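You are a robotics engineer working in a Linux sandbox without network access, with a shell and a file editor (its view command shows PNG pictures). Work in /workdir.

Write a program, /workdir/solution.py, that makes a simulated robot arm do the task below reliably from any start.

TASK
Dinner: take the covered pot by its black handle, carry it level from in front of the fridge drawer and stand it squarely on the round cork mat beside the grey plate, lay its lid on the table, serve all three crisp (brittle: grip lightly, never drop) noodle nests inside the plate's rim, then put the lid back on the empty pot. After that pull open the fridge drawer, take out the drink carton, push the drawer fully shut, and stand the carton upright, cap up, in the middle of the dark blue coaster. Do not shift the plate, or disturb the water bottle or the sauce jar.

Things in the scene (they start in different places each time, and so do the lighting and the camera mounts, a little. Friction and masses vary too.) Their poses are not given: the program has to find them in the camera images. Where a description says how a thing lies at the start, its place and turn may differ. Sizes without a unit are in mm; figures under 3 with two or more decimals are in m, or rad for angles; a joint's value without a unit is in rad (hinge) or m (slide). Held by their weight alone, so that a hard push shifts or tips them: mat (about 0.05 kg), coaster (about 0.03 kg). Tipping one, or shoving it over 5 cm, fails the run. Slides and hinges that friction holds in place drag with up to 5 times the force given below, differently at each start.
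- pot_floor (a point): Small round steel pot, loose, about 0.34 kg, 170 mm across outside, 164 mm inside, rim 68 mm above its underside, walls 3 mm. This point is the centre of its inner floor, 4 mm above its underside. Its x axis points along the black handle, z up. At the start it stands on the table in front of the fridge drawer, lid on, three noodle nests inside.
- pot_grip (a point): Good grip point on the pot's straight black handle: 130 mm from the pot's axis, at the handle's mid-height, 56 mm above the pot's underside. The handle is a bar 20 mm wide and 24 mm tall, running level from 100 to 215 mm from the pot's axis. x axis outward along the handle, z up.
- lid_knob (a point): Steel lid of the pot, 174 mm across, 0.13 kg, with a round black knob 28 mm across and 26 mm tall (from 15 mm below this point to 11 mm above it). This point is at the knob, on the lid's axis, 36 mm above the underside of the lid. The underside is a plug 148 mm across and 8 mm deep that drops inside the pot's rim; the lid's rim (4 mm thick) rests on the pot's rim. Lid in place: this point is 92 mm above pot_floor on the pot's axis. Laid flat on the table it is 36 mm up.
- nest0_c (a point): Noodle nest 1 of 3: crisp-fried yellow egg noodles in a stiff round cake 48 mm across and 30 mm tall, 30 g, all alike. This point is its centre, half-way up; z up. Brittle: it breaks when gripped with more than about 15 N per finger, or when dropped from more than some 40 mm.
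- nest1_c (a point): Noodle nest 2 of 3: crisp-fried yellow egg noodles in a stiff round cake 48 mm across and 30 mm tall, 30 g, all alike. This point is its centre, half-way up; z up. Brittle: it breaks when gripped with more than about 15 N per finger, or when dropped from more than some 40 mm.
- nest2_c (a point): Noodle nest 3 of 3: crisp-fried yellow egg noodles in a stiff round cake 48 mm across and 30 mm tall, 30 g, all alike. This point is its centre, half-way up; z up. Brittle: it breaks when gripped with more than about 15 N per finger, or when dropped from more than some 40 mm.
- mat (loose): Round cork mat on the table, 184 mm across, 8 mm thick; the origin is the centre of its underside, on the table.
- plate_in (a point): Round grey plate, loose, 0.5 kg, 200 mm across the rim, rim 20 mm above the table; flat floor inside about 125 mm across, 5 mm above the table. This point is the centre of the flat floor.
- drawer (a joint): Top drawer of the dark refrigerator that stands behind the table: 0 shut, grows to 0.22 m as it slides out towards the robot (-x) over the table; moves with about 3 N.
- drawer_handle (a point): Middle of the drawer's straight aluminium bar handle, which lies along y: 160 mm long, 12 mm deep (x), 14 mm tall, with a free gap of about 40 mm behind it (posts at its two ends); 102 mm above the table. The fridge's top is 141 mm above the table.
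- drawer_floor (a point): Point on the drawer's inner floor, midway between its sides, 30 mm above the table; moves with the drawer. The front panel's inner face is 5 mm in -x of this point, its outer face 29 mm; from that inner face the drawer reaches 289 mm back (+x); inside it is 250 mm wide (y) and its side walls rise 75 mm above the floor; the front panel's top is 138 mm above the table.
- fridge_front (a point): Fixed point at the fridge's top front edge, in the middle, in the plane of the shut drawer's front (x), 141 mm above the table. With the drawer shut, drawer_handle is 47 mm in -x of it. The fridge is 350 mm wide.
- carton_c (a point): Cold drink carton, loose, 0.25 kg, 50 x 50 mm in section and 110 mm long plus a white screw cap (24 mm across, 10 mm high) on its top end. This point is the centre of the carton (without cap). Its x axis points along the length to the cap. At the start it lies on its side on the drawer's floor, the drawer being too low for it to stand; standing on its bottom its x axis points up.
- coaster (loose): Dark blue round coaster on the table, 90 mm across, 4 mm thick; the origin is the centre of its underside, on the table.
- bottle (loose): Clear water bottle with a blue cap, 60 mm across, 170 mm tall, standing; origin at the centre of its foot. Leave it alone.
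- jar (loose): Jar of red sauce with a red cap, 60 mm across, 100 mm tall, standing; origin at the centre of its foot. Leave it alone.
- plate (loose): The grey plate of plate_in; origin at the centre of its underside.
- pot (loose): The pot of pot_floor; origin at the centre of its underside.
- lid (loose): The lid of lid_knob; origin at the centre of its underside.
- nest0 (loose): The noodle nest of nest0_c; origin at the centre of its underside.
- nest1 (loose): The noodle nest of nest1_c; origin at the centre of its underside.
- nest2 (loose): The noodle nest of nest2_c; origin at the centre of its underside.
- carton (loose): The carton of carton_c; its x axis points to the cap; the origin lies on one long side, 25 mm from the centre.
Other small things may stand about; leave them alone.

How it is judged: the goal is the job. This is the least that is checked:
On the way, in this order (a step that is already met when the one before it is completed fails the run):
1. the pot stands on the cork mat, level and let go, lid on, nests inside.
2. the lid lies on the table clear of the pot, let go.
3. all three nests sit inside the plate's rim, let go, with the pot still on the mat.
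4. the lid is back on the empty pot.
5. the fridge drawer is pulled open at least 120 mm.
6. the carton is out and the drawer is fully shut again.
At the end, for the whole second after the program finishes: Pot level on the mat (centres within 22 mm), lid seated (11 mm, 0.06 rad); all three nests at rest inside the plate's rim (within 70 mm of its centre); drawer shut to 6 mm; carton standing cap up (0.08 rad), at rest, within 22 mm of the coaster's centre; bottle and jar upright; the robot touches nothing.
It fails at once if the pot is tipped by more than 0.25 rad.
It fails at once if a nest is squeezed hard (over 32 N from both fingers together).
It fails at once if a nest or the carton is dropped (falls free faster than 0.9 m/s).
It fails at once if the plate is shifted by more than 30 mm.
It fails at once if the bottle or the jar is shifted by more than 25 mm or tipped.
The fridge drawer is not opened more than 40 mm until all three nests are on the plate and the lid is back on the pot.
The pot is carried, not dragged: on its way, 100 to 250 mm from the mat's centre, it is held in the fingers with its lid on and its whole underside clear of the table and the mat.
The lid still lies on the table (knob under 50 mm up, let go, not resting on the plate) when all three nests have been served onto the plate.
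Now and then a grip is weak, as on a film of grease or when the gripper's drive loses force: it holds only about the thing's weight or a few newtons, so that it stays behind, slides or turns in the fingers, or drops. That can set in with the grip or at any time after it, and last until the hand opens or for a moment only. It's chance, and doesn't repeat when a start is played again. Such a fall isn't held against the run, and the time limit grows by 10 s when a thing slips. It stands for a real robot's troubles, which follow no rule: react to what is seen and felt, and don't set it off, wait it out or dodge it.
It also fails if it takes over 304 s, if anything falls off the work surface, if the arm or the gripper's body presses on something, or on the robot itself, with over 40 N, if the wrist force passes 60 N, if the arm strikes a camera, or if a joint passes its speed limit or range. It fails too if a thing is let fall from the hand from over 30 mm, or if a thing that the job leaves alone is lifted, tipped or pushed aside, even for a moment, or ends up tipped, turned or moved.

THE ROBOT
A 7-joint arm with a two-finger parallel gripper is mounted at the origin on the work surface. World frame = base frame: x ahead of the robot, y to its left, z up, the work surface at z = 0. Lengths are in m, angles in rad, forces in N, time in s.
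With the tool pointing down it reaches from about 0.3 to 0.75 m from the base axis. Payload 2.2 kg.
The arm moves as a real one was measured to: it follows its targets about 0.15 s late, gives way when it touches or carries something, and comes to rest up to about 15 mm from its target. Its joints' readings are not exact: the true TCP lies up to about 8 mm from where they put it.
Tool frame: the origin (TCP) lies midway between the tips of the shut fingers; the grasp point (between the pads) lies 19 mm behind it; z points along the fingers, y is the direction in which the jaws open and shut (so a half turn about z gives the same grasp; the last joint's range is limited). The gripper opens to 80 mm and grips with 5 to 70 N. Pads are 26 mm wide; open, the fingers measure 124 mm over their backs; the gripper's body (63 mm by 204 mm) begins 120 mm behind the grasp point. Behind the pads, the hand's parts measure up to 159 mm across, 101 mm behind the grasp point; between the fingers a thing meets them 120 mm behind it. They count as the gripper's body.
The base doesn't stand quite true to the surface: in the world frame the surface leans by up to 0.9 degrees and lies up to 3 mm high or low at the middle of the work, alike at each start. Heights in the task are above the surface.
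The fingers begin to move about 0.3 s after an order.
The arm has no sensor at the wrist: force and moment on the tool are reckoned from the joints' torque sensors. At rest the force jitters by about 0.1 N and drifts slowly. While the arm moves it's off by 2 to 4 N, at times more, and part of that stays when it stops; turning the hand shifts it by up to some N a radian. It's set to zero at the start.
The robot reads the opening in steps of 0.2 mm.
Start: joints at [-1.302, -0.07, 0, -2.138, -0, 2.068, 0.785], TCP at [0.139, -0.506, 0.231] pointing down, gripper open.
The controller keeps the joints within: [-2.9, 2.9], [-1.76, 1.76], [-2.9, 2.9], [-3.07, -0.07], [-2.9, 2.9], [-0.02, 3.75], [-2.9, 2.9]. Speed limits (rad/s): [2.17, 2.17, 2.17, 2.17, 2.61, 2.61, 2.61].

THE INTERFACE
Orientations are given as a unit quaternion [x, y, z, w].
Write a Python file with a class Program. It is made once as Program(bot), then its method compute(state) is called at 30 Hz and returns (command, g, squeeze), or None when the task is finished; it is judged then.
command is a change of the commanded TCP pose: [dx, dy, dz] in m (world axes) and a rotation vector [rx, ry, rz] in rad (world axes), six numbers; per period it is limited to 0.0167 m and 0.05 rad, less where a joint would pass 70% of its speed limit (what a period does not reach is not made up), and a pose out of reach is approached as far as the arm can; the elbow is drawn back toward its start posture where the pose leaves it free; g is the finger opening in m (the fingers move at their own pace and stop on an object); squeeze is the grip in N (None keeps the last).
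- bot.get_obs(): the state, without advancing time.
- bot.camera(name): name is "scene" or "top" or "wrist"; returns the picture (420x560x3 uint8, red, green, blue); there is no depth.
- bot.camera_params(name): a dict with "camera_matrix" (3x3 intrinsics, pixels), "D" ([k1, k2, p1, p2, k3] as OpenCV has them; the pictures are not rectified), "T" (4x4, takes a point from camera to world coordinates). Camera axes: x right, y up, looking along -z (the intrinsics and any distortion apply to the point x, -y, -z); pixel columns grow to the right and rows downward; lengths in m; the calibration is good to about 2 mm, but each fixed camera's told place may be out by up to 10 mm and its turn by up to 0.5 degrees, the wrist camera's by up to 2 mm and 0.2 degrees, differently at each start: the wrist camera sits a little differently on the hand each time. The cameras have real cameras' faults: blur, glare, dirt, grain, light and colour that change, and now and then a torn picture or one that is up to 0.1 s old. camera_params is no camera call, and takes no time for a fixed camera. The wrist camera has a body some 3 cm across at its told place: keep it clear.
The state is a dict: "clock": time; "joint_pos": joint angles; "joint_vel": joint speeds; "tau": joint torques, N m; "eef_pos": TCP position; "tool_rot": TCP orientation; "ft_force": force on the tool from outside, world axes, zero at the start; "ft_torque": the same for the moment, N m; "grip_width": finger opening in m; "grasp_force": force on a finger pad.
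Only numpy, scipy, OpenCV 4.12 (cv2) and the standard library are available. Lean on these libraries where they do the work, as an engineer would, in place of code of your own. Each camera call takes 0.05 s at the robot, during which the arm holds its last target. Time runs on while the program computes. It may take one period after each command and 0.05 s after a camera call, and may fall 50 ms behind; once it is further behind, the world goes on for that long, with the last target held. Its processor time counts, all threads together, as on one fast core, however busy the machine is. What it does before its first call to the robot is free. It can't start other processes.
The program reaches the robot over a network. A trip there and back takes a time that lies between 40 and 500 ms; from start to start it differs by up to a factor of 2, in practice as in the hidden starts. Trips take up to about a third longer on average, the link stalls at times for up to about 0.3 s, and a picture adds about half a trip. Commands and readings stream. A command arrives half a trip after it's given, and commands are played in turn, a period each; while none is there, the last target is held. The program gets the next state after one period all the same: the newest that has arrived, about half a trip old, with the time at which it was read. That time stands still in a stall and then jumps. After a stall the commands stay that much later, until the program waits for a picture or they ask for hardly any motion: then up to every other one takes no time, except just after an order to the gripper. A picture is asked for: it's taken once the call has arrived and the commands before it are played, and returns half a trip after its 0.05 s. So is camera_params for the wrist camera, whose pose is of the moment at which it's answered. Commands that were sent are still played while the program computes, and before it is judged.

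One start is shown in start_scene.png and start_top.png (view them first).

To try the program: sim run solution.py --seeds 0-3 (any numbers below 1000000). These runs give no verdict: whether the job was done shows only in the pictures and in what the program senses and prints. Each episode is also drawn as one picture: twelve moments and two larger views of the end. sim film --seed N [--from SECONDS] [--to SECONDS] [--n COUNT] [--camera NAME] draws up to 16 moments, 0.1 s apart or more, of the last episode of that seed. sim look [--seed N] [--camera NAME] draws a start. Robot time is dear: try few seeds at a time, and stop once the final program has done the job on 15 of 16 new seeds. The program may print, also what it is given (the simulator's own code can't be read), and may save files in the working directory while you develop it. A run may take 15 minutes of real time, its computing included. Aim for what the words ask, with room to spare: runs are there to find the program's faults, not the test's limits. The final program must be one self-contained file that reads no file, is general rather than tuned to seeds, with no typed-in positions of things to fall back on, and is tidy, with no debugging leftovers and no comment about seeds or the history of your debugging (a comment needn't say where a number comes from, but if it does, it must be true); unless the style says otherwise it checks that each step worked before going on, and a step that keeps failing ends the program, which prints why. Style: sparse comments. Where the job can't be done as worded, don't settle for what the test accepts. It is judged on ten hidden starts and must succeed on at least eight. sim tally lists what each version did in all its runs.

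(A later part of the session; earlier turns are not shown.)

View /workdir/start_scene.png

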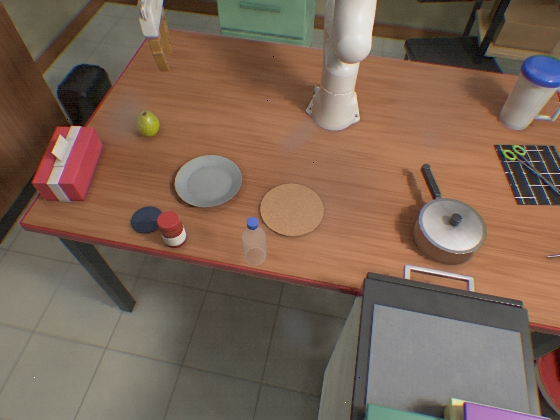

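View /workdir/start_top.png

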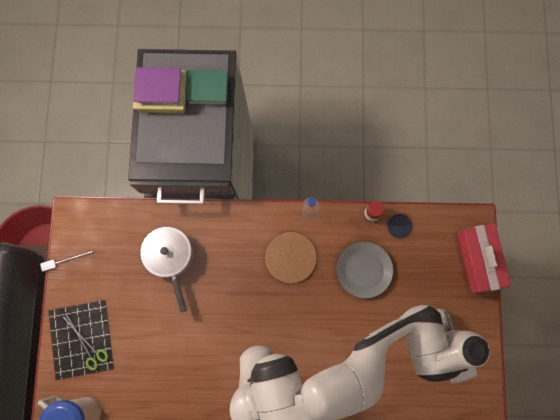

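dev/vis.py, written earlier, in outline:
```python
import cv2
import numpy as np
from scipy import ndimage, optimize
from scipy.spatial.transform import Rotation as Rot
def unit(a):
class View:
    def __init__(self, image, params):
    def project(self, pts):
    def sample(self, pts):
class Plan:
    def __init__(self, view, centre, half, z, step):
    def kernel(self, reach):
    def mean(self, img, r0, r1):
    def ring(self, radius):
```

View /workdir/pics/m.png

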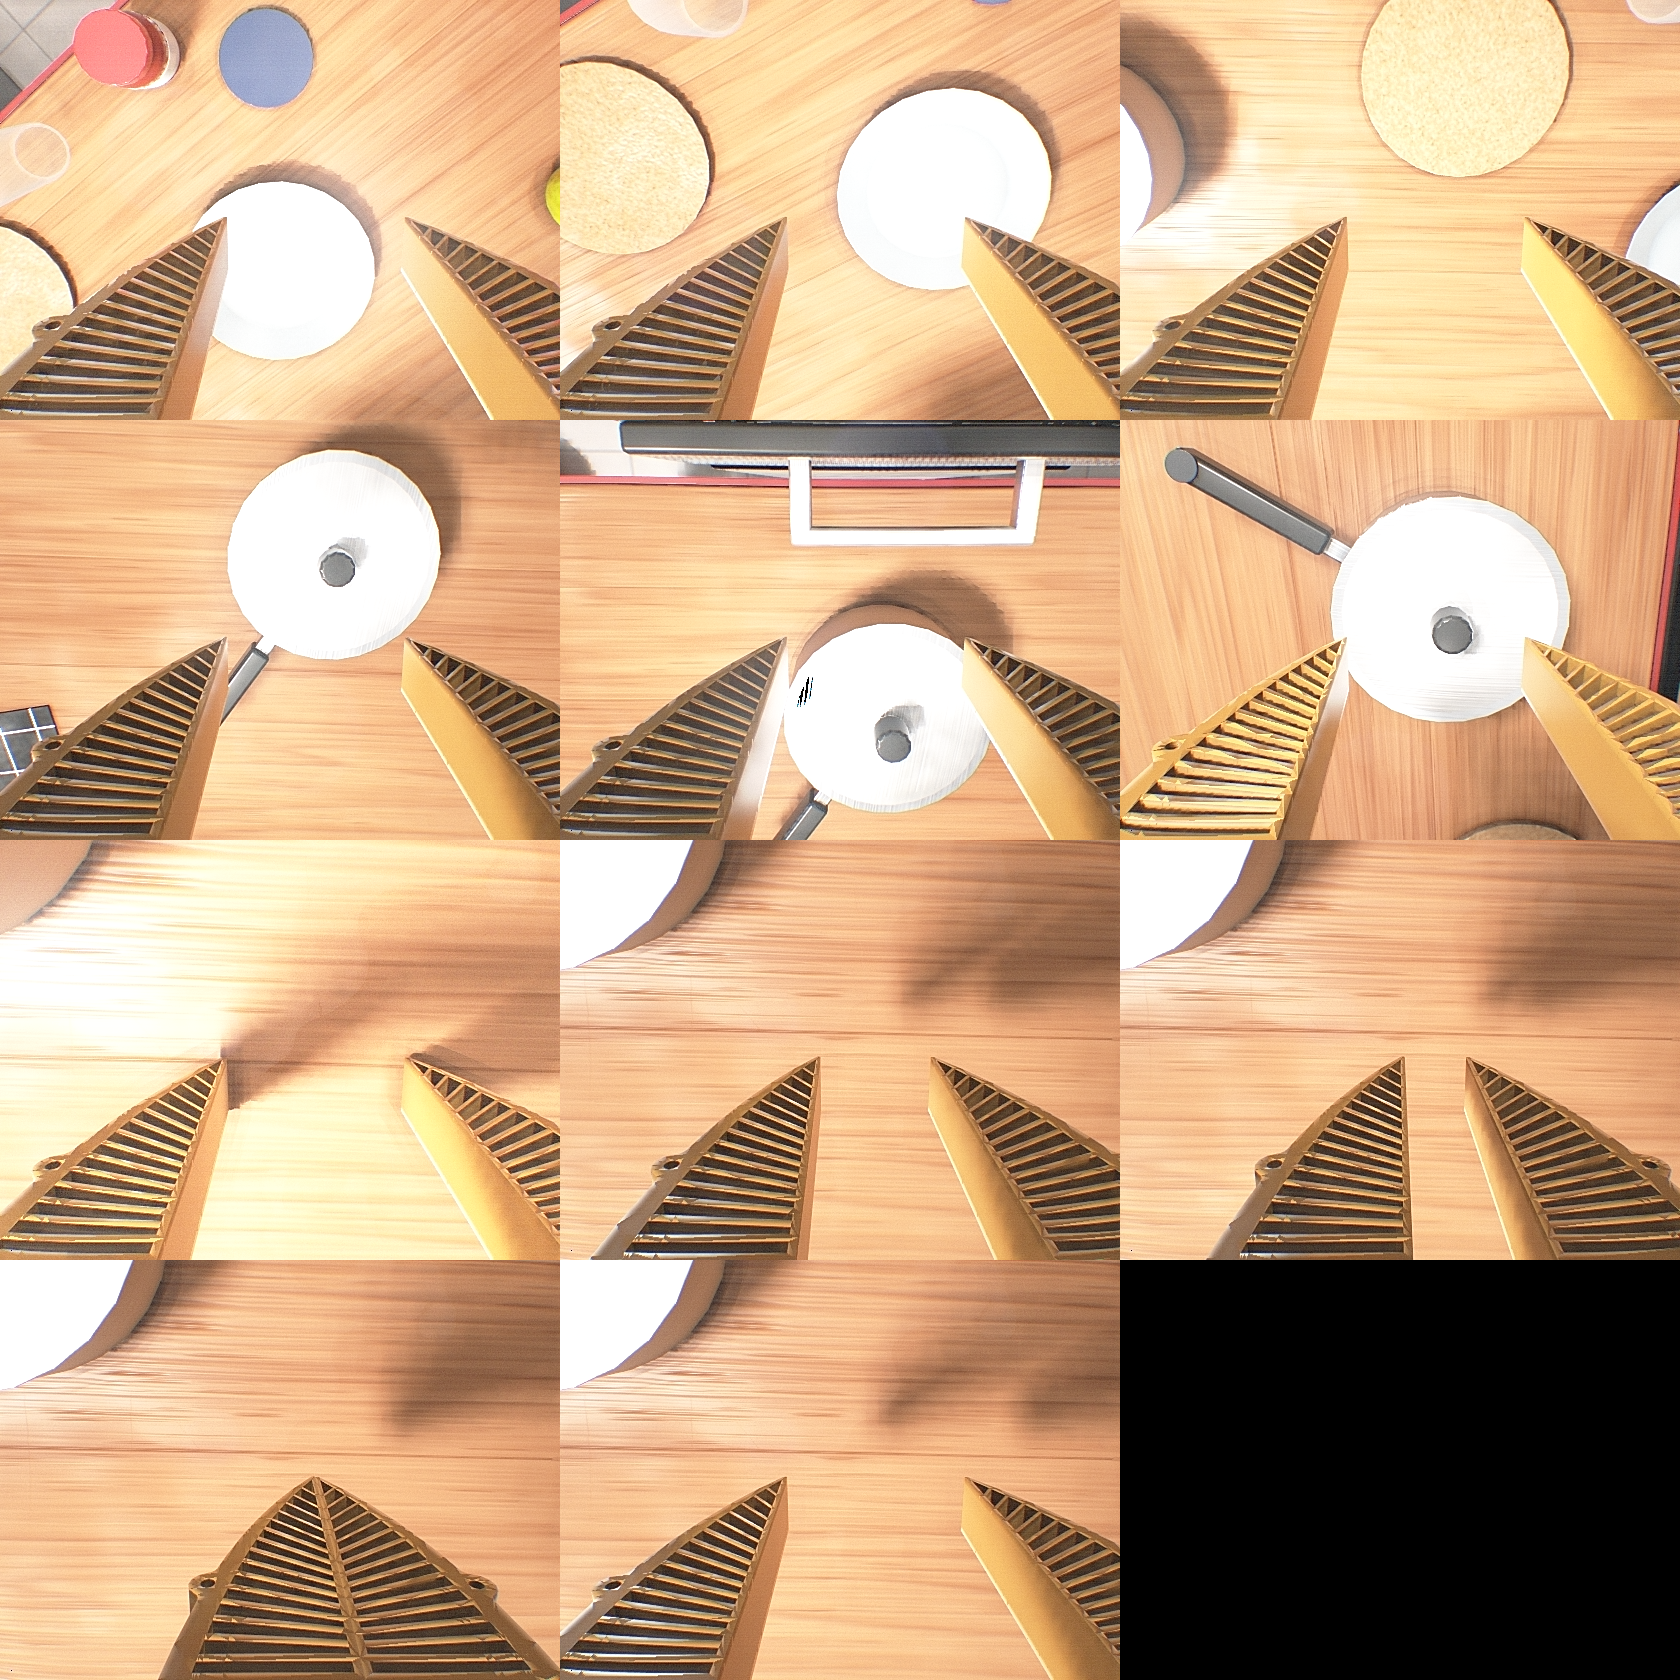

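```bash
cd /workdir; cat > dev/t4.py <<'E'
import sys,pickle; sys.path.insert(0,'dev')
from vis import *
np.set_printoptions(precision=3,suppress=True,linewidth=200)
log,pics=pickle.load(open('dev/e1.pkl','rb'))
for im,p,o in pics[:8]: print(o['joint_pos'],o['ft_torque'])
im,p,o=pics[-1]
T=np.eye(4);T[:3,:3]=Rot.from_quat(o['tool_rot']).as_matrix();T[:3,3]=o['eef_pos']
C=np.linalg.inv(T)@p['T']
def ray(uv,p,T):
    n=cv2.undistortPoints(np.array(uv,float).reshape(-1,1,2),p['camera_matrix'],p['D'])[:,0]
    return np.c_[n[:,0],-n[:,1],-np.ones(len(n))]@T[:3,:3].T
for uv in [(226,217),(220,217),(180,240),(130,268),(60,315),(0,390),(404,217),(480,250),(559,292),(160,419)]:
    d=ray(uv,p,C)[0]; print(uv,1e3*(C[:3,3]+d*(.013-C[0,3])/d[0]))
for uv in [(226,217),(227,268),(185,419),(404,217),(402,270),(490,419),(160,419)]:
    d=ray(uv,p,C)[0]; print(uv,1e3*(C[:3,3]+d*(np.sign(uv[0]-300)*.04-C[1,3])/d[1]))
def fit(v,c,r):
    c=np.array(c,float)
    for span in (.012,.004):
        a=np.arange(120)*np.pi/60; o=np.arange(-span,span,.0004)
        pts=c+unit(a)[:,None]*(r+o)[:,None]
        col,ok=v.sample(pts); g=np.linalg.norm(ndimage.gaussian_filter1d(np.log(col+12),1.5,axis=1,order=1),axis=-1)
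        i=g.argmax(1); e=pts[np.arange(120),i][ok.all(1)]; d=e-v.eye
        f=lambda c:np.linalg.norm((v.eye+d*((c[2]-v.eye[2])/d[:,2:]))[:,:2]-c[:2],axis=1)-r
        s=optimize.least_squares(f,c,loss='cauchy',f_scale=.0005); c=s.x
    return c*1e3,(abs(s.fun)<.001).sum()
for k,c,r,z in [(3,(.45,.33),.087,.072),(4,(.45,.33),.087,.072),(5,(.45,.33),.087,.072),(0,(.33,-.3),.1,.02),(1,(.33,-.3),.1,.02),(1,(.5,-.03),.092,.008),(2,(.5,-.03),.092,.008),(0,(.5,-.43),.045,.004)]:
    v=View(*pics[k][:2]); P=Plan(v,c,.15,z+.004,.002); b,s=P.best(P.ring(r)); print(k,z,b,s,fit(v,b,r))
E
python3 dev/t4.py
```

View /workdir/pics/film_3_0.png

```text
[-0.898  0.066  0.14  -1.932 -0.003  2.016  0.747] [0.098 0.829 0.146]
[-0.656 -0.158  0.114 -2.236  0.009  2.052  0.746] [-0.238  0.907  0.166]
[-0.184 -0.293  0.169 -2.368  0.067  2.055  0.741] [-0.609  1.249  0.346]
[ 0.411 -0.078  0.244 -2.101  0.034  2.044  1.418] [-0.487  1.251  0.317]
[ 0.475  0.271  0.07  -1.732 -0.016  2.019  1.352] [-0.713  1.316  0.291]
[ 0.581  0.005  0.083 -2.132 -0.016  2.111 -0.03 ] [-2.063  0.673  0.635]
[ 0.418 -0.105  0.042 -2.928  0.005  2.814  1.225] [-0.691  4.362  0.602]
[ 0.418 -0.383  0.036 -2.896  0.005  2.518  1.225] [-0.256  1.246  0.293]
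(226, 217) [ 13.    -39.177  -5.238]
(220, 217) [ 13.    -41.8    -5.221]
(180, 240) [ 13.    -53.434 -30.888]
(130, 268) [ 13.    -64.307 -53.943]
(60, 315) [ 13.    -73.439 -81.066]
(0, 390) [  13.     -72.699 -109.688]
(404, 217) [13.    38.705 -4.639]
(480, 250) [ 13.     55.704 -39.058]
(559, 292) [ 13.     65.454 -68.861]
(160, 419) [  13.     -37.995 -116.298]
(226, 217) [ 10.741 -40.      1.088]
(227, 268) [-13.671 -40.     -0.462]
(185, 419) [-11.366 -40.    -90.353]
(404, 217) [11.481 40.    -0.371]
(402, 270) [-12.979  40.     -3.074]
(490, 419) [-13.683  40.    -88.218]
(160, 419) [   7.203  -40.    -110.122]
3 0.072 [0.436 0.306 0.076] 0.9263651371002197 (array([436.639, 305.74 ,  76.498]), np.int64(118))
4 0.072 [0.436 0.308 0.076] 0.7821409702301025 (array([434.815, 308.513,  73.651]), np.int64(96))
5 0.072 [0.44  0.304 0.076] 0.7811952829360962 (array([438.659, 303.279,  76.009]), np.int64(103))
0 0.02 [ 0.34  -0.304  0.024] 0.71357262134552 (array([ 336.506, -300.823,   17.192]), np.int64(98))
1 0.02 [ 0.338 -0.3    0.024] 0.7955398559570312 (array([ 334.024, -301.139,   18.846]), np.int64(110))
1 0.008 [ 0.512 -0.044  0.012] 0.5645793676376343 (array([511.377, -40.884,   7.744]), np.int64(78))
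2 0.008 [ 0.506 -0.038  0.012] 0.6213768720626831 (array([506.554, -38.789,  10.423]), np.int64(88))
0 0.004 [ 0.508 -0.434  0.008] 0.9723066091537476 (array([ 507.401, -434.065,    1.004]), np.int64(103))
```

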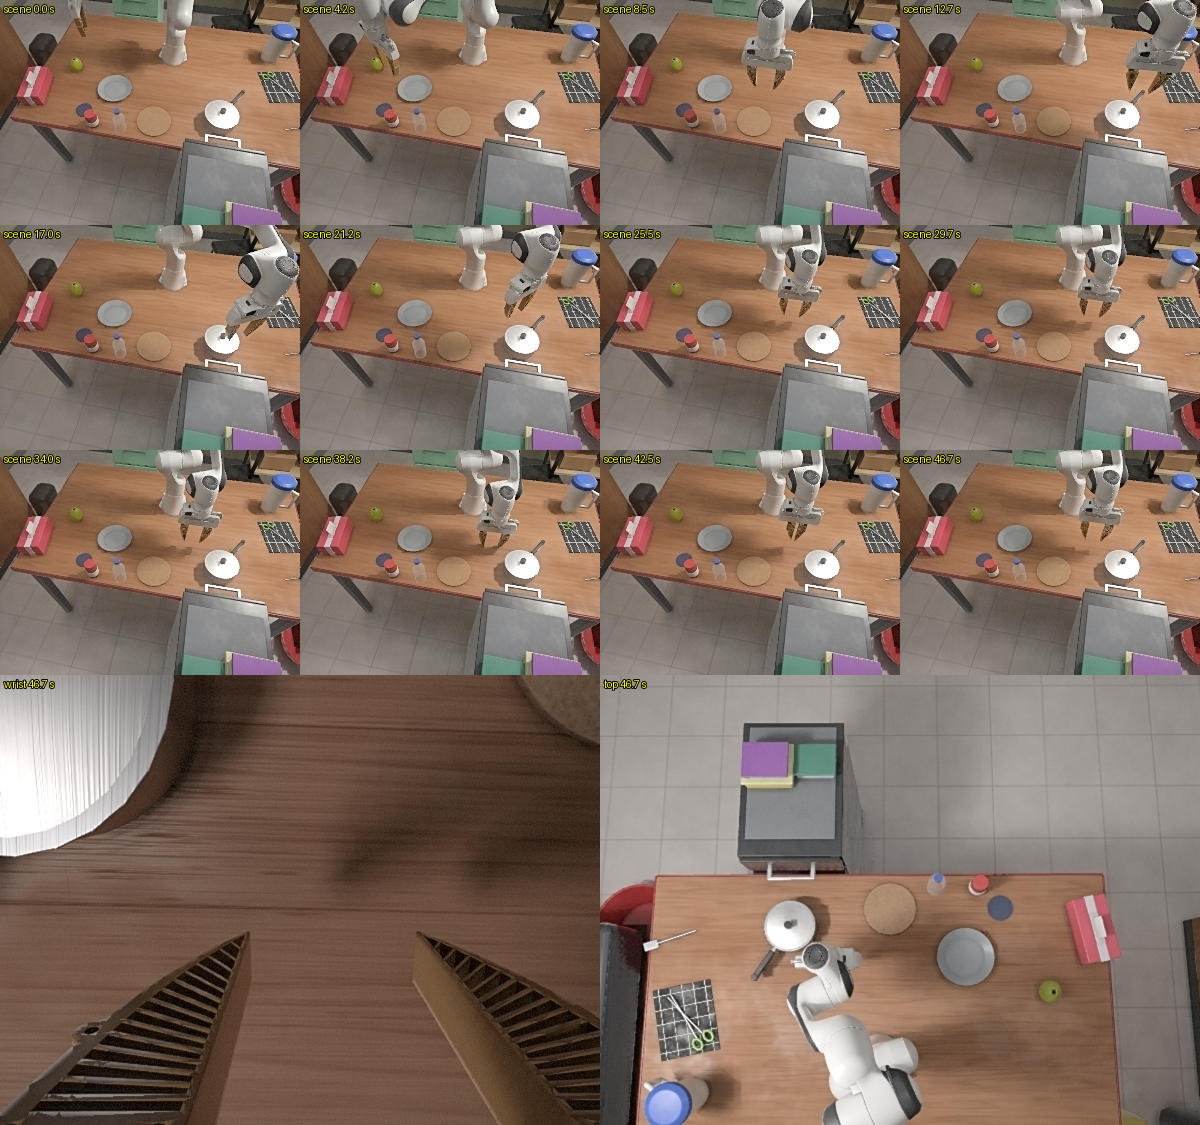

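```bash
cd /workdir; cat > dev/a_vision.py <<'E'
"""Serve dinner: pot to the mat, nests to the plate, lid back on, carton from the fridge to the coaster."""
from collections import deque

import cv2
import numpy as np
from scipy import ndimage, optimize
from scipy.spatial.transform import Rotation

cv2.setNumThreads(1)

DT = 1 / 30
UP = np.array([0.0, 0.0, 1.0])
OPEN = 0.08
CRUISE = 0.21
CAMERA = np.array([0.077, -0.016, -0.184])
FINGER_RISE, FINGER_THICKNESS = [0, 0.03, 0.054, 0.081, 0.12], [0.002, 0.014, 0.024, 0.034, 0.034]

# Radius and height of each round thing's upper edge.
ROUND = {"lid": (0.087, 0.072), "plate": (0.1, 0.02), "mat": (0.092, 0.008), "coaster": (0.045, 0.004)}
POT_RIM, POT_FLOOR, PLATE_FLOOR, MAT_TOP = 0.068, 0.004, 0.005, 0.008
NEST_RADIUS, NEST_HEIGHT = 0.024, 0.03
BAR_HEIGHT, BAR_TO_FRONT, DRAWER_FLOOR = 0.102, 0.047, 0.03
POT_GRIP = 0.122


class Failed(Exception):
    """The job cannot go on."""


class Retry(Exception):
    """This attempt at a step went wrong."""


def unit(angle):
    angle = np.asarray(angle, float)
    return np.stack([np.cos(angle), np.sin(angle), np.zeros_like(angle)], -1)


def at(point, z):
    return np.array([point[0], point[1], z])


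def gap(a, b):
    return np.linalg.norm(np.asarray(a)[..., :2] - np.asarray(b)[..., :2], axis=-1)


def bearing(v):
    return np.arctan2(v[..., 1], v[..., 0])


def ramp(value, zero, one):
    return np.clip((value - zero) / (one - zero), 0, 1)


# ---------------------------------------------------------------- vision

class View:
    """A calibrated picture that is sampled at world points."""

    def __init__(self, image, params):
        self.image = image.astype(np.float32)
        self.K, self.D, self.T = params["camera_matrix"], params["D"], params["T"]
        self.eye = self.T[:3, 3]
        self.valid = np.ones(image.shape[:2], np.float32)

    def project(self, points):
        # cv2.projectPoints is too slow for whole grids, as it also computes a Jacobian.
        c = ((points - self.eye) @ self.T[:3, :3]).astype(np.float32)
        depth = np.maximum(-c[..., 2], 1e-3)
        x, y = c[..., 0] / depth, -c[..., 1] / depth
        k1, k2, p1, p2, k3 = map(float, self.D)
        r2 = np.minimum(x * x + y * y, 0.9)
        f = 1 + r2 * (k1 + r2 * (k2 + r2 * k3))
        u = x * f + 2 * p1 * x * y + p2 * (r2 + 2 * x * x)
        v = y * f + 2 * p2 * x * y + p1 * (r2 + 2 * y * y)
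        return np.stack([u * self.K[0, 0] + self.K[0, 2], v * self.K[1, 1] + self.K[1, 2]], -1).astype(np.float32)

    def mask_fingers(self, position, rotation, width):
        for side in (-1, 1):
            corners = [(x, side * (width / 2 + y), z)
                       for rise, thick in zip(FINGER_RISE, FINGER_THICKNESS)
                       for x in (-0.016, 0.016) for y in (-0.003, thick + 0.003) for z in (0.003 - rise,)]
            outline = cv2.convexHull(self.project(position + rotation.apply(corners)))
            cv2.fillConvexPoly(self.valid, outline.astype(np.int32), 0)

    def sample(self, points):
        """Colour and visibility at an array of points with at least two axes."""
        uv = self.project(points).reshape(len(points), -1, 2)
        colour = cv2.remap(self.image, uv, None, cv2.INTER_LINEAR, borderMode=cv2.BORDER_REPLICATE)
        seen = cv2.remap(self.valid, uv, None, cv2.INTER_LINEAR) > 0.99
        return colour.reshape(points.shape), seen.reshape(points.shape[:-1])


class Plan:
    """A view resampled onto a level plane, with colour measures that ignore the exposure."""

    def __init__(self, view, centre, half, step):
        self.step = step
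        x, y = (c + np.arange(-h, h, step) for c, h in zip(centre, np.broadcast_to(half, 2)))
        self.points = np.stack(np.broadcast_arrays(x[:, None], y, centre[2]), -1)
        rgb, self.seen = view.sample(self.points)
        r, g, b = cv2.split(np.log(cv2.GaussianBlur(rgb, (0, 0), 1.0) + 12))
        self.light, self.warm, self.red = (r + g + b) / 3, r - b, r - g
        channels = (self.light, 1.5 * self.warm, 1.5 * self.red)
        gx, gy = (np.stack([cv2.Sobel(c, -1, *d, scale=1 / 8) for c in channels]) for d in ((0, 1), (1, 0)))
        weight = self.seen / ((gx * gx + gy * gy).sum(0) + 0.02 ** 2)
        self.edges = (gx * gx - gy * gy).sum(0) * weight, (2 * gx * gy).sum(0) * weight

    def offsets(self, reach):
        n = int(reach / self.step) + 3
        a = np.arange(-n, n + 1) * self.step
        return np.meshgrid(a, a, indexing="ij")

    @staticmethod
    def correlate(image, kernel):
        return cv2.filter2D(image, -1, kernel.astype(np.float32), borderType=cv2.BORDER_CONSTANT)

    def mean(self, image, outer, inner=0.0):
        r = np.hypot(*self.offsets(outer))
        kernel, seen = (r >= inner) & (r <= outer), self.seen.astype(np.float32)
        return self.correlate(image * seen, kernel) / (self.correlate(seen, kernel) + 0.01)

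    def outline(self, distance, normal):
        """At each place, the share of an outline along which the picture has edges of the right direction."""
        w = np.exp(-0.5 * (distance / self.step) ** 2)
        w /= w.sum()
        return sum(self.correlate(e, w * f(2 * normal)) for e, f in zip(self.edges, (np.cos, np.sin)))

    def ring(self, radius):
        x, y = self.offsets(radius)
        return self.outline(np.hypot(x, y) - radius, np.arctan2(y, x))

    def box(self, length, width, angle):
        x, y = self.offsets(np.hypot(length, width) / 2)
        u = abs(x * np.cos(angle) + y * np.sin(angle)) - length / 2
        v = abs(y * np.cos(angle) - x * np.sin(angle)) - width / 2
        return self.outline(np.maximum(u, v), angle + (v > u) * np.pi / 2)

    def beyond(self, points, distance):
        return np.all([gap(self.points, p) > distance for p in points], 0)

    def best(self, score):
        i = np.unravel_index(np.argmax(score), score.shape)
        return self.points[i].copy(), float(score[i])


def fit_circle(view, centre, radius):
    """Centre in 3-D of a level circle of known radius, and the share of its edge that agrees."""
    directions = unit(np.arange(120) * np.pi / 60)
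    for span in (0.008, 0.004):
        points = centre + directions[:, None] * (radius + np.arange(-span, span, 0.0004))[:, None]
        colour, seen = view.sample(points)
        slope = np.linalg.norm(ndimage.gaussian_filter1d(np.log(colour + 12), 1.5, axis=1, order=1), axis=-1)
        rays = points[np.arange(len(points)), slope.argmax(1)][seen.all(1)] - view.eye
        if len(rays) < 30:
            return centre, 0.0
        fit = optimize.least_squares(
            lambda c: gap(view.eye + rays * (c[2] - view.eye[2]) / rays[:, 2:], c) - radius,
            centre, loss="cauchy", f_scale=0.0005)
        centre = fit.x
    return centre, float((abs(fit.fun) < 0.001).sum() / len(directions))


def find_circle(view, guess, radius, search):
    plan = Plan(view, guess, radius + search + 0.01, 0.002)
    centre, _ = plan.best(plan.ring(radius) * (gap(plan.points, guess) < search))
    return fit_circle(view, centre, radius)


def find_pot_handle(view, base):
    """Direction of the dark, colourless bar that leaves the pot standing at base."""
    angles = np.arange(720) * np.pi / 360
    along, across = np.linspace(0.11, 0.2, 16), np.array([-0.021, -0.007, 0, 0.007, 0.021])
    points = (base + 0.058 * UP + unit(angles)[:, None, None] * along[:, None, None]
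              + unit(angles + np.pi / 2)[:, None, None] * across[:, None])
    colour, seen = view.sample(points)
    colour = np.log(colour + 12)
    f = 1.5 * colour[..., 0] - 0.5 * colour[..., 2]
    contrast = np.clip(np.minimum(f[..., 0], f[..., 4]) - f[..., 1:4].mean(-1), -0.2, 1.0)
    score = ndimage.gaussian_filter1d((contrast * seen.all(-1)).mean(1), 3, mode="wrap")
    return angles[score.argmax()], float(score.max())


def find_bar(view, guess, search, step):
    """The drawer's handle: a bright, colourless bar along y with nothing beyond its ends."""
    plan = Plan(view, guess, np.add(search, (0.03, 0.12)), step)
    f = cv2.blur(plan.light - 0.5 * plan.warm, (3, int(0.004 / step) * 2 + 1))
    n, length = round(0.014 / step), round(0.08 / step)
    ridge = np.clip(f - np.maximum(np.roll(f, n, 0), np.roll(f, -n, 0)), -0.1, 0.4) * plan.seen
    kernel = np.r_[-np.ones(length // 3), np.ones(2 * length + 1), -np.ones(length // 3)] / (2 * length)
    score = cv2.GaussianBlur(plan.correlate(ridge, kernel[None]), (0, 0), 0.003 / step)
    return plan.best(score * np.all(abs(plan.points - guess)[..., :2] < search, -1))


def survey(view):
    """Rough places of everything, from the overhead camera."""
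    def level(z):
        return Plan(view, (0.45, 0, z), (0.3, 0.7), 0.003)

    def keep(name, found, least):
        if found[1] < least:
            raise Retry(f"the {name} is not in sight")
        things[name] = found[0]

    def others(*names):
        return [things[n] for n in names]

    things = {}
    p = level(0.072)
    wood = np.median(p.warm[:120])
    knob = ramp(p.mean(p.light, 0.05, 0.025) - ndimage.minimum_filter(p.light, 9), 0.05, 0.35)
    keep("lid", p.best(p.ring(0.087) * ramp(p.mean(p.warm, 0.075, 0.03) / wood, 0.75, 0.5) * knob), 0.4)
    p = level(0.012)
    warm = p.mean(p.warm, 0.08) / wood
    keep("plate", p.best(p.ring(0.1) * ramp(warm, 0.75, 0.5) * p.beyond(others("lid"), 0.15)), 0.4)
    keep("mat", p.best(p.ring(0.092) * ramp(warm, 0.2, 0.4) * p.beyond(others("lid", "plate"), 0.15)), 0.3)
    blue = ramp(p.mean(p.warm, 0.035) / wood, 0.6, -0.1)
    keep("coaster", p.best(p.ring(0.045) * blue * p.beyond(others("lid", "plate", "mat"), 0.115)), 0.25)
    p = level(0.1)
    red = ramp(p.mean(p.red, 0.02) - p.mean(p.red, 0.05, 0.035), 0.0, 0.45)
    keep("jar", p.best(p.ring(0.028) * red), 0.15)
    p = level(0.17)
    blue = ramp(p.mean(p.warm, 0.011), 0.2, -0.8)
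    keep("bottle", p.best(p.ring(0.015) * blue * p.beyond(others("coaster"), 0.04)), 0.15)
    keep("bar", find_bar(view, at(things["lid"] + (0.16, 0, 0), BAR_HEIGHT), (0.13, 0.2), 0.003), 0.08)
    return things


E
cat > dev/b_arm.py <<'E'
# ---------------------------------------------------------------- geometry of the hand
# A pose is [x, y, z, yaw, pitch]: yaw is the bearing of the camera's side of the hand,
# and a positive pitch points the fingers towards that side.

def pose(point, yaw, pitch=0.0):
    return np.r_[point, yaw, pitch]


def attitude(p):
    return Rotation.from_euler("ZXY", [p[3], np.pi, p[4]])


def wrist_allows(point, yaw):
    turn = yaw - bearing(point)
    return (turn > -1.75) & (turn < 3.35)


def hand_points(width):
    """Points over the fingers, the gripper's body, the camera and the wrist, in the tool frame."""
    def block(*spans):
        axes = [np.linspace(a, b, int((b - a) / 0.03) + 2) for a, b in spans]
        return np.stack(np.meshgrid(*axes), -1).reshape(-1, 3)

    fingers = [(x, side * (width / 2 + y), -rise)
               for rise in np.arange(0, 0.12, 0.012) for side in (-1, 1) for x in (-0.013, 0, 0.013)
               for y in (0, np.interp(rise, FINGER_RISE, FINGER_THICKNESS))]
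    return np.vstack([fingers,
                      block((-0.02, 0.02), (-0.08, 0.08), (-0.139, -0.12)),
                      block((-0.032, 0.032), (-0.102, 0.102), (-0.2, -0.139)),
                      block((0.03, 0.095), (-0.04, 0.01), (-0.2, -0.168)),
                      block((-0.045, 0.045), (-0.045, 0.045), (-0.3, -0.21))])


def clearance(points, cylinders):
    """Least distance from the points to standing cylinders, each given as (centre of top, radius)."""
    least = np.inf
    for top, radius in cylinders:
        side, above = gap(points, top) - radius, points[..., 2] - top[2]
        distance = np.hypot(np.maximum(side, 0), np.maximum(above, 0)) + np.minimum(np.maximum(side, above), 0)
        least = np.minimum(least, distance.min(-1))
    return least


# ---------------------------------------------------------------- motion

class Arm:
    """Motions as generators that yield one command per period."""

    def __init__(self, bot):
        self.bot = bot
        self.state = bot.get_obs()
        self.ref = pose(self.position, bearing(self.rotation.apply([1, 0, 0])))
        self.sent = self.position, self.rotation
        self.bias = np.zeros(6)
        self.error = np.zeros(6)
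        self.past = deque([self.ref], maxlen=40)
        self.forces = deque([np.zeros(3)], maxlen=12)
        self.trip = 0.05
        self.opening, self.squeeze = OPEN, 20.0
        self.watch = None

    @property
    def position(self):
        return np.array(self.state["eef_pos"])

    @property
    def rotation(self):
        return Rotation.from_quat(self.state["tool_rot"])

    @property
    def width(self):
        return self.state["grip_width"]

    @property
    def lag(self):
        return 0.17 + self.trip

    def force(self, periods=4):
        return np.mean(list(self.forces)[-periods:], 0)

    def step(self, ref, trim=True):
        """Command ref, while an integrator takes out what friction and load leave of the error."""
        self.ref = ref
        self.past.append(ref)
        n = min(round(self.lag / DT) + 1, len(self.past) - 1)
        due = self.past[-n]
        self.error = np.r_[due[:3] - self.position, (attitude(due) * self.rotation.inv()).as_rotvec()]
        if trim:
            rate = (self.past[max(-len(self.past), -n - 3)] - self.past[min(-1, 3 - n)]) / (6 * DT)
            speed, spin = np.linalg.norm(rate[:3]), np.linalg.norm(rate[3:])
            error = self.error.copy()
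            error[:3] -= rate[:3] * (rate[:3] @ error[:3]) / (speed ** 2 + 0.02 ** 2)
            error -= np.clip(error, *np.outer([-1, 1], [0.0003] * 3 + [0.002] * 3))
            gain = 0.65 / self.lag / (1 + (speed / 0.12) ** 2 + (spin / 0.2) ** 2)
            self.bias = np.clip(self.bias + gain * DT * error, *np.outer([-1, 1], [0.022] * 3 + [0.12] * 3))
        position, rotation = ref[:3] + self.bias[:3], Rotation.from_rotvec(self.bias[3:]) * attitude(ref)
        shift, turn = position - self.sent[0], (rotation * self.sent[1].inv()).as_rotvec()
        share = 1 / max(1, np.linalg.norm(shift) / 0.016, np.linalg.norm(turn) / 0.048)
        self.sent = self.sent[0] + share * shift, Rotation.from_rotvec(share * turn) * self.sent[1]
        yield share * np.r_[shift, turn]
        self.forces.append(np.array(self.state["ft_force"]))
        if self.watch:
            self.watch()

    def wait(self, seconds, trim=False):
        for _ in range(round(seconds / DT)):
            yield from self.step(self.ref, trim)

    def move(self, *goals, speed=0.35, spin=1.1, pivot=(0, 0, 0), trim=True, stop=None):
        """Blended minimum-jerk legs along which the pivot (tool frame) runs straight; True if stop() cut in."""
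        knots = np.array([self.ref, *goals])
        knots[:, :3] += [attitude(k).apply(pivot) for k in knots]
        legs = np.diff(knots, axis=0)
        lengths, turns = np.linalg.norm(legs[:, :3], axis=1), np.linalg.norm(legs[:, 3:], axis=1)
        spans = np.max([1.875 * lengths / speed, 1.875 * turns / spin,
                        np.sqrt(2.0 * lengths / speed), np.full(len(legs), 0.15)], 0)
        starts = np.r_[0, np.cumsum(spans[:-1] - 0.35 * np.minimum(spans[:-1], spans[1:]))]
        for t in np.arange(DT, starts[-1] + spans[-1] + DT, DT):
            u = np.clip((t - starts) / spans, 0, 1)
            ref = knots[0] + (u ** 3 * (10 - 15 * u + 6 * u * u)) @ legs
            ref[:3] -= attitude(ref).apply(pivot)
            yield from self.step(ref, trim)
            if stop and stop():
                return True
        return False

    def shifted(self, offset):
        return self.ref + np.r_[offset, 0, 0]

    def route(self, goal, height):
        """Waypoints to goal by way of at least this height, keeping away from the base."""
        start = self.ref
        points = [pose(at(start, height), *start[3:])] if start[2] < height - 0.003 else []
        middle = (start + goal) / 2
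        if gap(middle, (0, 0)) < 0.35 and gap(start, goal) > 0.3:
            points.append(pose(at(0.37 * unit(bearing(middle)), max(height, middle[2])), *middle[3:]))
        if goal[2] < height - 0.003:
            points.append(pose(at(goal, height), *goal[3:]))
        return points + [goal]

    def settle(self, tolerance=0.0012, patience=1.5):
        yield from self.wait(self.lag, trim=True)
        for _ in range(round(patience / DT)):
            if np.linalg.norm(self.error[:3]) < tolerance and np.linalg.norm(self.error[3:]) < 10 * tolerance:
                return
            yield from self.step(self.ref)
        if np.linalg.norm(self.error[:3]) > 0.008:
            raise Retry("the arm did not reach its target")

    def rest(self):
        yield from self.wait(self.lag + 0.1)
        for _ in range(20):
            if np.abs(self.state["joint_vel"]).max() < 0.012:
                break
            yield from self.step(self.ref, trim=False)
        yield from self.wait(0.1)

    def relax(self):
        """Stop pressing: command the place where the hand is."""
        return self.move(pose(self.position, *self.ref[3:]), speed=0.1, trim=False)

    def press(self, direction, distance, force, speed=0.02, zero=None):
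        """Creep until something pushes back with this force; False if nothing does."""
        zero = self.force(8) if zero is None else zero
        start = self.ref
        for t in np.arange(DT, distance / speed + self.lag, DT):
            yield from self.step(start + np.r_[direction * min(speed * t, distance), 0, 0], trim=False)
            if (zero - self.force(3)) @ direction > force:
                return True
        return False

    def approach(self, goal, speed=0.12):
        """Bring the open fingers in, and back out if they land on something."""
        start, zero = self.ref, self.force(8)

        def blocked():
            return self.force(3)[2] - zero[2] > 6

        if not (yield from self.move(goal, speed=speed, stop=blocked)):
            yield from self.settle(0.0015, 0.8)
        if blocked():
            yield from self.move(start)
            raise Retry("the fingers met something on the way in")

    def fingers(self, opening, squeeze=None):
        """Order the fingers and wait until they have stopped."""
        self.opening, self.squeeze = opening, squeeze or self.squeeze
        yield from self.wait(0.4 + self.trip)
        widths = deque(maxlen=5)
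        for _ in range(60):
            widths.append(self.width)
            if abs(self.width - opening) < 0.0015 or (len(widths) == 5 and np.ptp(widths) < 0.0005):
                break
            yield from self.step(self.ref, trim=False)

    def picture(self, camera):
        """Median of three pictures, which removes tears and some of the grain."""
        a, b, c = (self.bot.camera(camera) for _ in range(3))
        before = self.bot.get_obs()["clock"]
        view = View(np.maximum(np.minimum(a, b), np.minimum(np.maximum(a, b), c)), self.bot.camera_params(camera))
        if camera == "wrist":
            self.state = self.bot.get_obs()
            self.trip += 0.3 * (np.clip(self.state["clock"] - before, 0.03, 2 * self.trip) - self.trip)
            view.mask_fingers(self.position, self.rotation, self.width)
        return view


E
cat > dev/c_task.py <<'E'
# ---------------------------------------------------------------- the job

class Program:
    def __init__(self, bot):
        self.arm = Arm(bot)
        self.things = {}
        self.levels = {}
        self.script = self.run()

    def compute(self, state):
        self.arm.state = state
        try:
            return next(self.script), self.arm.opening, self.arm.squeeze
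        except StopIteration:
            return None

    def run(self):
        try:
            for step in (self.find_things, self.move_pot, self.remove_lid, self.peek):
                yield from self.attempt(step)
        except Failed as reason:
            print("Stopped:", reason)

    def attempt(self, step, tries=4):
        for _ in range(tries):
            try:
                return (yield from step())
            except Retry as trouble:
                reason = f"{step.__name__}: {trouble}"
                print(reason)
                self.arm.watch = None
        raise Failed(f"{reason} ({tries} tries)")

    # ---- what is known about the scene

    def ground(self, point, height=0.0):
        """The point at this height above the table, whose lean is fitted to the things measured on it."""
        samples = np.array(list(self.levels.values()) or [np.zeros(3)])
        middle = samples.mean(0)
        d = samples - middle
        slope = np.linalg.solve(d[:, :2].T @ d[:, :2] + 0.03 * np.eye(2), d[:, :2].T @ d[:, 2])
        return at(point, middle[2] + (np.asarray(point)[:2] - middle[:2]) @ slope + height)

    def tall_things(self):
        bottle, jar = self.things["bottle"], self.things["jar"]
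        return [(self.ground(bottle, 0.172), 0.02), (self.ground(bottle, 0.155), 0.03), (self.ground(jar, 0.102), 0.03)]

    def fridge_distance(self, points):
        """Distance in plan from the shut fridge and its handle."""
        d = points[..., :2] - self.things["bar"][:2]
        return np.minimum(*(np.hypot(np.maximum(front - d[..., 0], 0), np.maximum(abs(d[..., 1]) - half, 0))
                            for front, half in ((-0.006, 0.085), (BAR_TO_FRONT, 0.175))))

    def look(self, point, yaw=None, height=CRUISE, over=CRUISE):
        """Wrist picture with the point in the part that the fingers leave free."""
        arm = self.arm
        if yaw is None:
            yaw = np.clip(arm.ref[3], bearing(point) - 0.8, bearing(point) + 0.8)
        goal = pose(at(point, height), yaw)
        goal[:2] -= attitude(goal).apply(CAMERA)[:2] - 0.14 * (height - CAMERA[2] - point[2]) * unit(yaw)[:2]
        goal[:2] *= max(1, 0.3 / gap(goal, (0, 0)))
        route = arm.route(goal, over if gap(arm.ref, goal) > 0.1 else min(over, height))
        if arm.ref[2] < min(over, height) - 0.02:
            yield from arm.move(route.pop(0), stop=lambda: arm.ref[2] > min(over, height) - 0.001)
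        arm.opening = OPEN
        yield from arm.move(*route)
        yield from arm.rest()
        return arm.picture("wrist")

    def measure(self, view, name, height=None, search=0.05):
        radius, height = ROUND[name][0], height or ROUND[name][1]
        guess = self.ground(self.things[name], height)
        centre, share = find_circle(view, guess, radius, search)
        if share < 0.3 or abs(centre[2] - guess[2]) > 0.025:
            raise Retry(f"the {name} is not where it should be")
        return centre

    def locate(self, view, name):
        """Measure a thing that stands on the table; returns how far off its rough place was."""
        centre = self.measure(view, name)
        shift = (centre - self.things[name]) * (1, 1, 0)
        self.things[name], self.levels[name] = centre, centre - ROUND[name][1] * UP
        return shift

    def find_things(self):
        top = self.arm.picture("top")
        things = self.things = survey(top)
        self.handle, contrast = find_pot_handle(top, at(things["lid"], 0))
        if contrast < 0.05:
            raise Retry("the pot's handle is not in sight")
        shifts = []
        for name in ("coaster", "plate", "mat"):
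            shifts.append(self.locate((yield from self.look(things[name], bearing(things[name]))), name))
        for name in ("bottle", "jar"):
            things[name] += np.mean(shifts, 0)
        things["bar"] += shifts[-1]
        things["lid"] += shifts[-1]

    # ---- holding things

    def grip(self, size, squeeze, name):
        arm = self.arm
        yield from arm.fingers(max(size - 0.02, 0), squeeze)
        if abs(arm.width - size) > 0.007:
            raise Retry(f"the fingers closed to {arm.width * 1000:.0f} mm on the {name}")
        width = arm.width

        def watch():
            if arm.width < width - 0.006:
                raise Retry(f"the {name} slipped out")
        arm.watch = watch

    def release(self, opening):
        self.arm.watch = None
        yield from self.arm.fingers(opening)

    def set_down(self, goal, weight=0.0, margin=0.008):
        """Lower the held thing to where it should meet its support, and on until that is felt."""
        arm = self.arm
        yield from arm.move(goal + np.r_[margin * UP, 0, 0], speed=0.12)
        yield from arm.settle()
        if not (yield from arm.press(-UP, margin + 0.02, weight + 2.5)):
            raise Retry("nothing was felt under the held thing")
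        yield from arm.relax()

    # ---- the pot

    def plan_carry(self):
        """Grip yaw and waypoints (pot centre, handle bearing) that keep pot, handle and hand clear."""
        start, mat, bar = self.things["lid"], self.things["mat"], self.things["bar"]
        tall = [(top + UP, radius) for top, radius in self.tall_things()]
        s = np.linspace(0, 1, 7)[1:, None]
        stick = np.array([0.1, 0.14, 0.18, 0.215])[:, None]
        options = []
        for back in (0.0, 0.04, 0.08):
            for share in (0.0, 0.5, 1.0):
                for turn in np.radians(np.arange(-195, 196, 15)):
                    first = np.r_[start[0] - back / 2, start[1], self.handle]
                    middle = np.r_[(start[:2] + mat[:2]) / 2 - (back, 0), self.handle + share * turn]
                    knots = [np.r_[start[:2], self.handle], first, middle, np.r_[mat[:2], self.handle + turn]]
                    options.append((knots, 0.004 * abs(turn) + 0.1 * back + 0.006 * abs(share - 0.5)))
        knots = np.array([o[0] for o in options])
        path = np.concatenate([knots[:, i, None] * (1 - s) + knots[:, i + 1, None] * s for i in range(3)], 1)
        centres, ways = path * (1, 1, 0), unit(path[..., 2])
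        handles = centres[:, :, None] + ways[:, :, None] * stick
        grips = centres + POT_GRIP * ways
        across = unit(path[..., 2] + np.pi / 2)[:, :, None] * np.array([-0.1, -0.05, 0.05, 0.1])[:, None]
        reach = gap(grips, (0, 0))
        wants = [(clearance(centres[:, :, None], tall) - 0.087, 0.025),
                 (clearance(handles, tall) - 0.012, 0.04),
                 (clearance(grips[:, :, None] + across, tall[:1]) - 0.03, 0.02),
                 (self.fridge_distance(centres) - 0.087, 0.03),
                 (self.fridge_distance(handles).min(-1) - 0.012, 0.03),
                 (self.fridge_distance(grips[:, :, None] + across / 2).min(-1), 0.025),
                 (gap(centres, self.things["plate"]) - 0.187, 0.01),
                 (gap(handles, (0, 0)).min(-1), 0.2), (reach, 0.345), (-reach, -0.7)]
        cost = np.array([o[1] for o in options])
        for have, want in wants:
            short = np.maximum(want - have, 0)
            cost += 4 * short.mean(1) + 2 * short[:, 5:].max(1)
        parked = handles[:, -1]
        from_drawer = np.hypot(np.maximum(bar[0] - 0.24 - parked[..., 0], 0),
                               np.maximum(abs(parked[..., 1] - bar[1]) - 0.175, 0))
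        cost += 4 * np.maximum(0.05 - from_drawer.min(1), 0)
        cost += 2 * np.maximum(0.14 - gap(parked, self.things["plate"]).min(1), 0)
        sides = np.pi * np.arange(-4, 4)
        costs = [cost + 9 * ~wrist_allows(grips, path[..., 2] + side).all(1)
                 + 0.003 * abs(self.handle + side - self.arm.ref[3]) for side in sides]
        k, i = np.unravel_index(np.argmin(costs), np.shape(costs))
        return sides[k], knots[i]

    def sight_pot(self, yaw):
        view = yield from self.look(self.ground(self.things["lid"] + 0.03 * unit(self.handle), 0.072), yaw, 0.23)
        lid = self.things["lid"] = self.measure(view, "lid", search=0.06)
        handle, contrast = find_pot_handle(view, lid - 0.072 * UP)
        if contrast < 0.08:
            raise Retry("the pot's handle is not in sight")
        self.handle += (handle - self.handle + np.pi) % (2 * np.pi) - np.pi
        return lid

    def move_pot(self):
        arm, mat = self.arm, self.things["mat"]
        side, _ = self.plan_carry()
        lid = yield from self.sight_pot(self.handle + side)
        self.levels.setdefault("pot", lid - 0.072 * UP)
        side, knots = self.plan_carry()
        base = self.ground(lid)

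        def holding(knot, lift):
            return pose(self.ground(knot, 0.036 + lift) + POT_GRIP * unit(knot[2]), knot[2] + side)

        arm.opening = 0.046
        yield from arm.move(*arm.route(holding(knots[0], 0.06), 0.16))
        yield from arm.settle(0.002)
        yield from arm.approach(holding(knots[0], 0))
        yield from self.grip(0.02, 70, "pot's handle")
        pivot = attitude(arm.ref).inv().apply(base - arm.ref[:3])
        low = 0.014 if self.fridge_distance(base) < 0.1 else 0.03
        yield from arm.move(holding(knots[0], low), speed=0.06)
        yield from arm.settle(0.002)
        yield from arm.move(holding(knots[1], low), holding(knots[2], 0.032), holding(knots[3], 0.032),
                            speed=0.16, spin=0.7, pivot=pivot)
        yield from self.set_down(holding(knots[3], MAT_TOP), weight=5, margin=0.014)
        yield from self.release(0.046)
        self.things["lid"], self.handle = mat.copy(), knots[3][2]
        yield from arm.move(arm.shifted(0.1 * UP))

    def best_yaw(self, point, opening, obstacles=()):
        arm = self.arm
        yaws = np.arange(-3.2, 4.5, 0.1)
        yaws = yaws[wrist_allows(point, yaws)]
        hand = hand_points(opening)
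        room = np.array([clearance(point + attitude(pose(point, y)).apply(hand), self.tall_things() + list(obstacles)) for y in yaws])
        return yaws[np.argmax(np.minimum(room, 0.03) - 0.002 * abs(yaws - bearing(point)))]

    def remove_lid(self):
        arm, bar = self.arm, self.things["bar"]
        yaw = self.best_yaw(self.ground(self.things["lid"], 0.09), 0.05)
        view = yield from self.look(self.ground(self.things["lid"], 0.08), yaw)
        lid = self.measure(view, "lid", 0.08)
        print("lid", lid, "mat", self.things["mat"], self.ground(lid))
        goal = pose(self.ground(lid, 0.08 - 0.012 + 0.023), yaw)
        arm.opening = 0.052
        yield from arm.move(goal + [0, 0, 0.045, 0, 0])
        yield from arm.settle(0.002)
        yield from arm.approach(goal)
        yield from self.grip(0.028, 40, "knob")
        spot = self.ground((bar[0] - 0.16, bar[1]), 0.023)
        yield from arm.move(*arm.route(pose(spot + 0.03 * UP, yaw), goal[2] + 0.035), speed=0.25)
        yield from self.set_down(pose(spot, yaw), 1.3)
        yield from self.release(0.052)
        yield from self.look(spot, yaw)
        yield from self.look(self.ground(lid, 0.04), yaw)
        yield from self.look(self.ground(lid, 0.04), yaw, 0.15)
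        arm.picture("top"); arm.picture("scene")

    def peek(self):
        arm = self.arm
        spot = self.ground((self.things["bar"][0] - 0.16, self.things["bar"][1]), 0.023)
        view = yield from self.look(self.ground(self.things["bar"], BAR_HEIGHT), np.pi / 2)
        bar, s = find_bar(view, self.ground(self.things["bar"], BAR_HEIGHT), (0.03, 0.04), 0.001)
        print(bar, s, self.things["bar"])
        goal = pose(bar - 0.014 * UP, np.pi / 2)
        yield from arm.move(*arm.route(pose(spot + [0,0,.05], np.pi/2), 0.1))
        arm.opening = 0.052
        yield from arm.approach(pose(spot, np.pi/2))
        yield from self.grip(0.028, 40, "knob")
        spot = self.ground((0.22, 0.33), 0.023)
        yield from arm.move(*arm.route(pose(spot + 0.03 * UP, np.pi/2), 0.06), speed=0.25)
        yield from self.set_down(pose(spot, np.pi/2), 1.3)
        yield from self.release(0.052)
        yield from arm.move(*arm.route(goal + [0, 0, 0.06, 0, 0], 0.16))
        yield from arm.fingers(0.03)
        yield from arm.settle()
        yield from arm.approach(goal)
        yield from self.grip(0.012, 40, "bar")
        yield from arm.move(arm.shifted((-0.21, 0, 0)), speed=0.15)
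        yield from arm.settle(0.003)
        yield from self.release(0.03)
        yield from self.look(at(bar + (-0.04, 0, 0), 0.08), 0)
        arm.picture("top"); arm.picture("scene")
        yield from self.look(at(bar + (-0.04, 0, 0), 0.08), np.pi/2)
        yield from self.look(at(bar + (-0.21, 0, 0), 0.1), np.pi/2)
E
cat > dev/z_debug.py <<'E'


import pickle as _pk, traceback as _tb, builtins as _b
np.set_printoptions(precision=4, suppress=True, linewidth=200)
_P, _pic = Program, Arm.picture
_LOG, _PICS, _EV, _S = [], [], [], {}
def print(*a):
    _EV.append((_S['arm'].state['clock'], a)); _b.print('%.1f' % _S['arm'].state['clock'], *a)
def _picture(self, cam):
    v = _pic(self, cam)
    _PICS.append((cam, self.state['clock'], v.image.astype(np.uint8), v.valid.astype(np.uint8), dict(camera_matrix=v.K, D=v.D, T=v.T), _S.get('step')))
    return v
Arm.picture = _picture
class Program(_P):
    def __init__(self, bot):
        super().__init__(bot); _S['arm'] = self.arm
        self.tag = int(abs(bot.camera_params('top')['T'][0, 3]) * 1e7) % 100000
    def attempt(self, step, *a, **k):
        _S['step'] = step.__name__; print('>>', step.__name__)
        return (yield from super().attempt(step, *a, **k))
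    def dump(self):
        _pk.dump((_LOG, _PICS, _EV), open('/workdir/dev/logs/%d.pkl' % self.tag, 'wb'))
    def compute(self, st):
        n = len(_PICS) + len(_EV)
        try: r = super().compute(st)
        except Exception: _b.print(_tb.format_exc()); r = None
        a = self.arm
        _LOG.append((st, a.ref.copy(), a.bias.copy(), a.error.copy(), a.opening, a.squeeze))
        if len(_LOG) == 1: print('tag', self.tag)
        if r is None: print('end; trip', a.trip, 'levels', self.levels); self.dump()
        return r
E
mkdir -p dev/logs; cat > dev/mk.sh <<'E'
cd /workdir; cat dev/a_vision.py dev/b_arm.py dev/c_task.py > solution.py; cat solution.py dev/z_debug.py > dev/dbg.py
E
sh dev/mk.sh; sim run dev/dbg.py --seeds 1
```

```text
seed 1: ran (88.04 s, 0.62 s of it while the program computed)
  peaks (forces smoothed over 0.04 s; joint_speed as a share of its limit): {'wrist_N': 12.25, 'joint_speed': 0.52}
  printed:
    0.0 >> find_things
    0.0 tag 9569
    9.7 >> move_pot
    28.9 >> remove_lid
    31.3 lid [ 0.4758 -0.0029  0.082 ] mat [ 0.4632 -0.0014  0.0096] [ 0.4758 -0.0029  0.0014]
    49.7 >> peek
    55.1 [0.5932 0.3286 0.1059] 0.3342994451522827 [0.5952 0.3296 0.102 ]
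    86.6 end; trip 0.04091070001574836 levels {'coaster': array([ 0.5343, -0.4688, -0.0038]), 'plate': array([ 0.4101, -0.1944,  0.0006]), 'mat': array([ 0.4632, -0.0014,  0.0016]), 'pot': array([0.5015, 0.3064, 0.004 ])}
seed 1 drawn, picture: /workdir/pics/film_4_1.png
1 run
```

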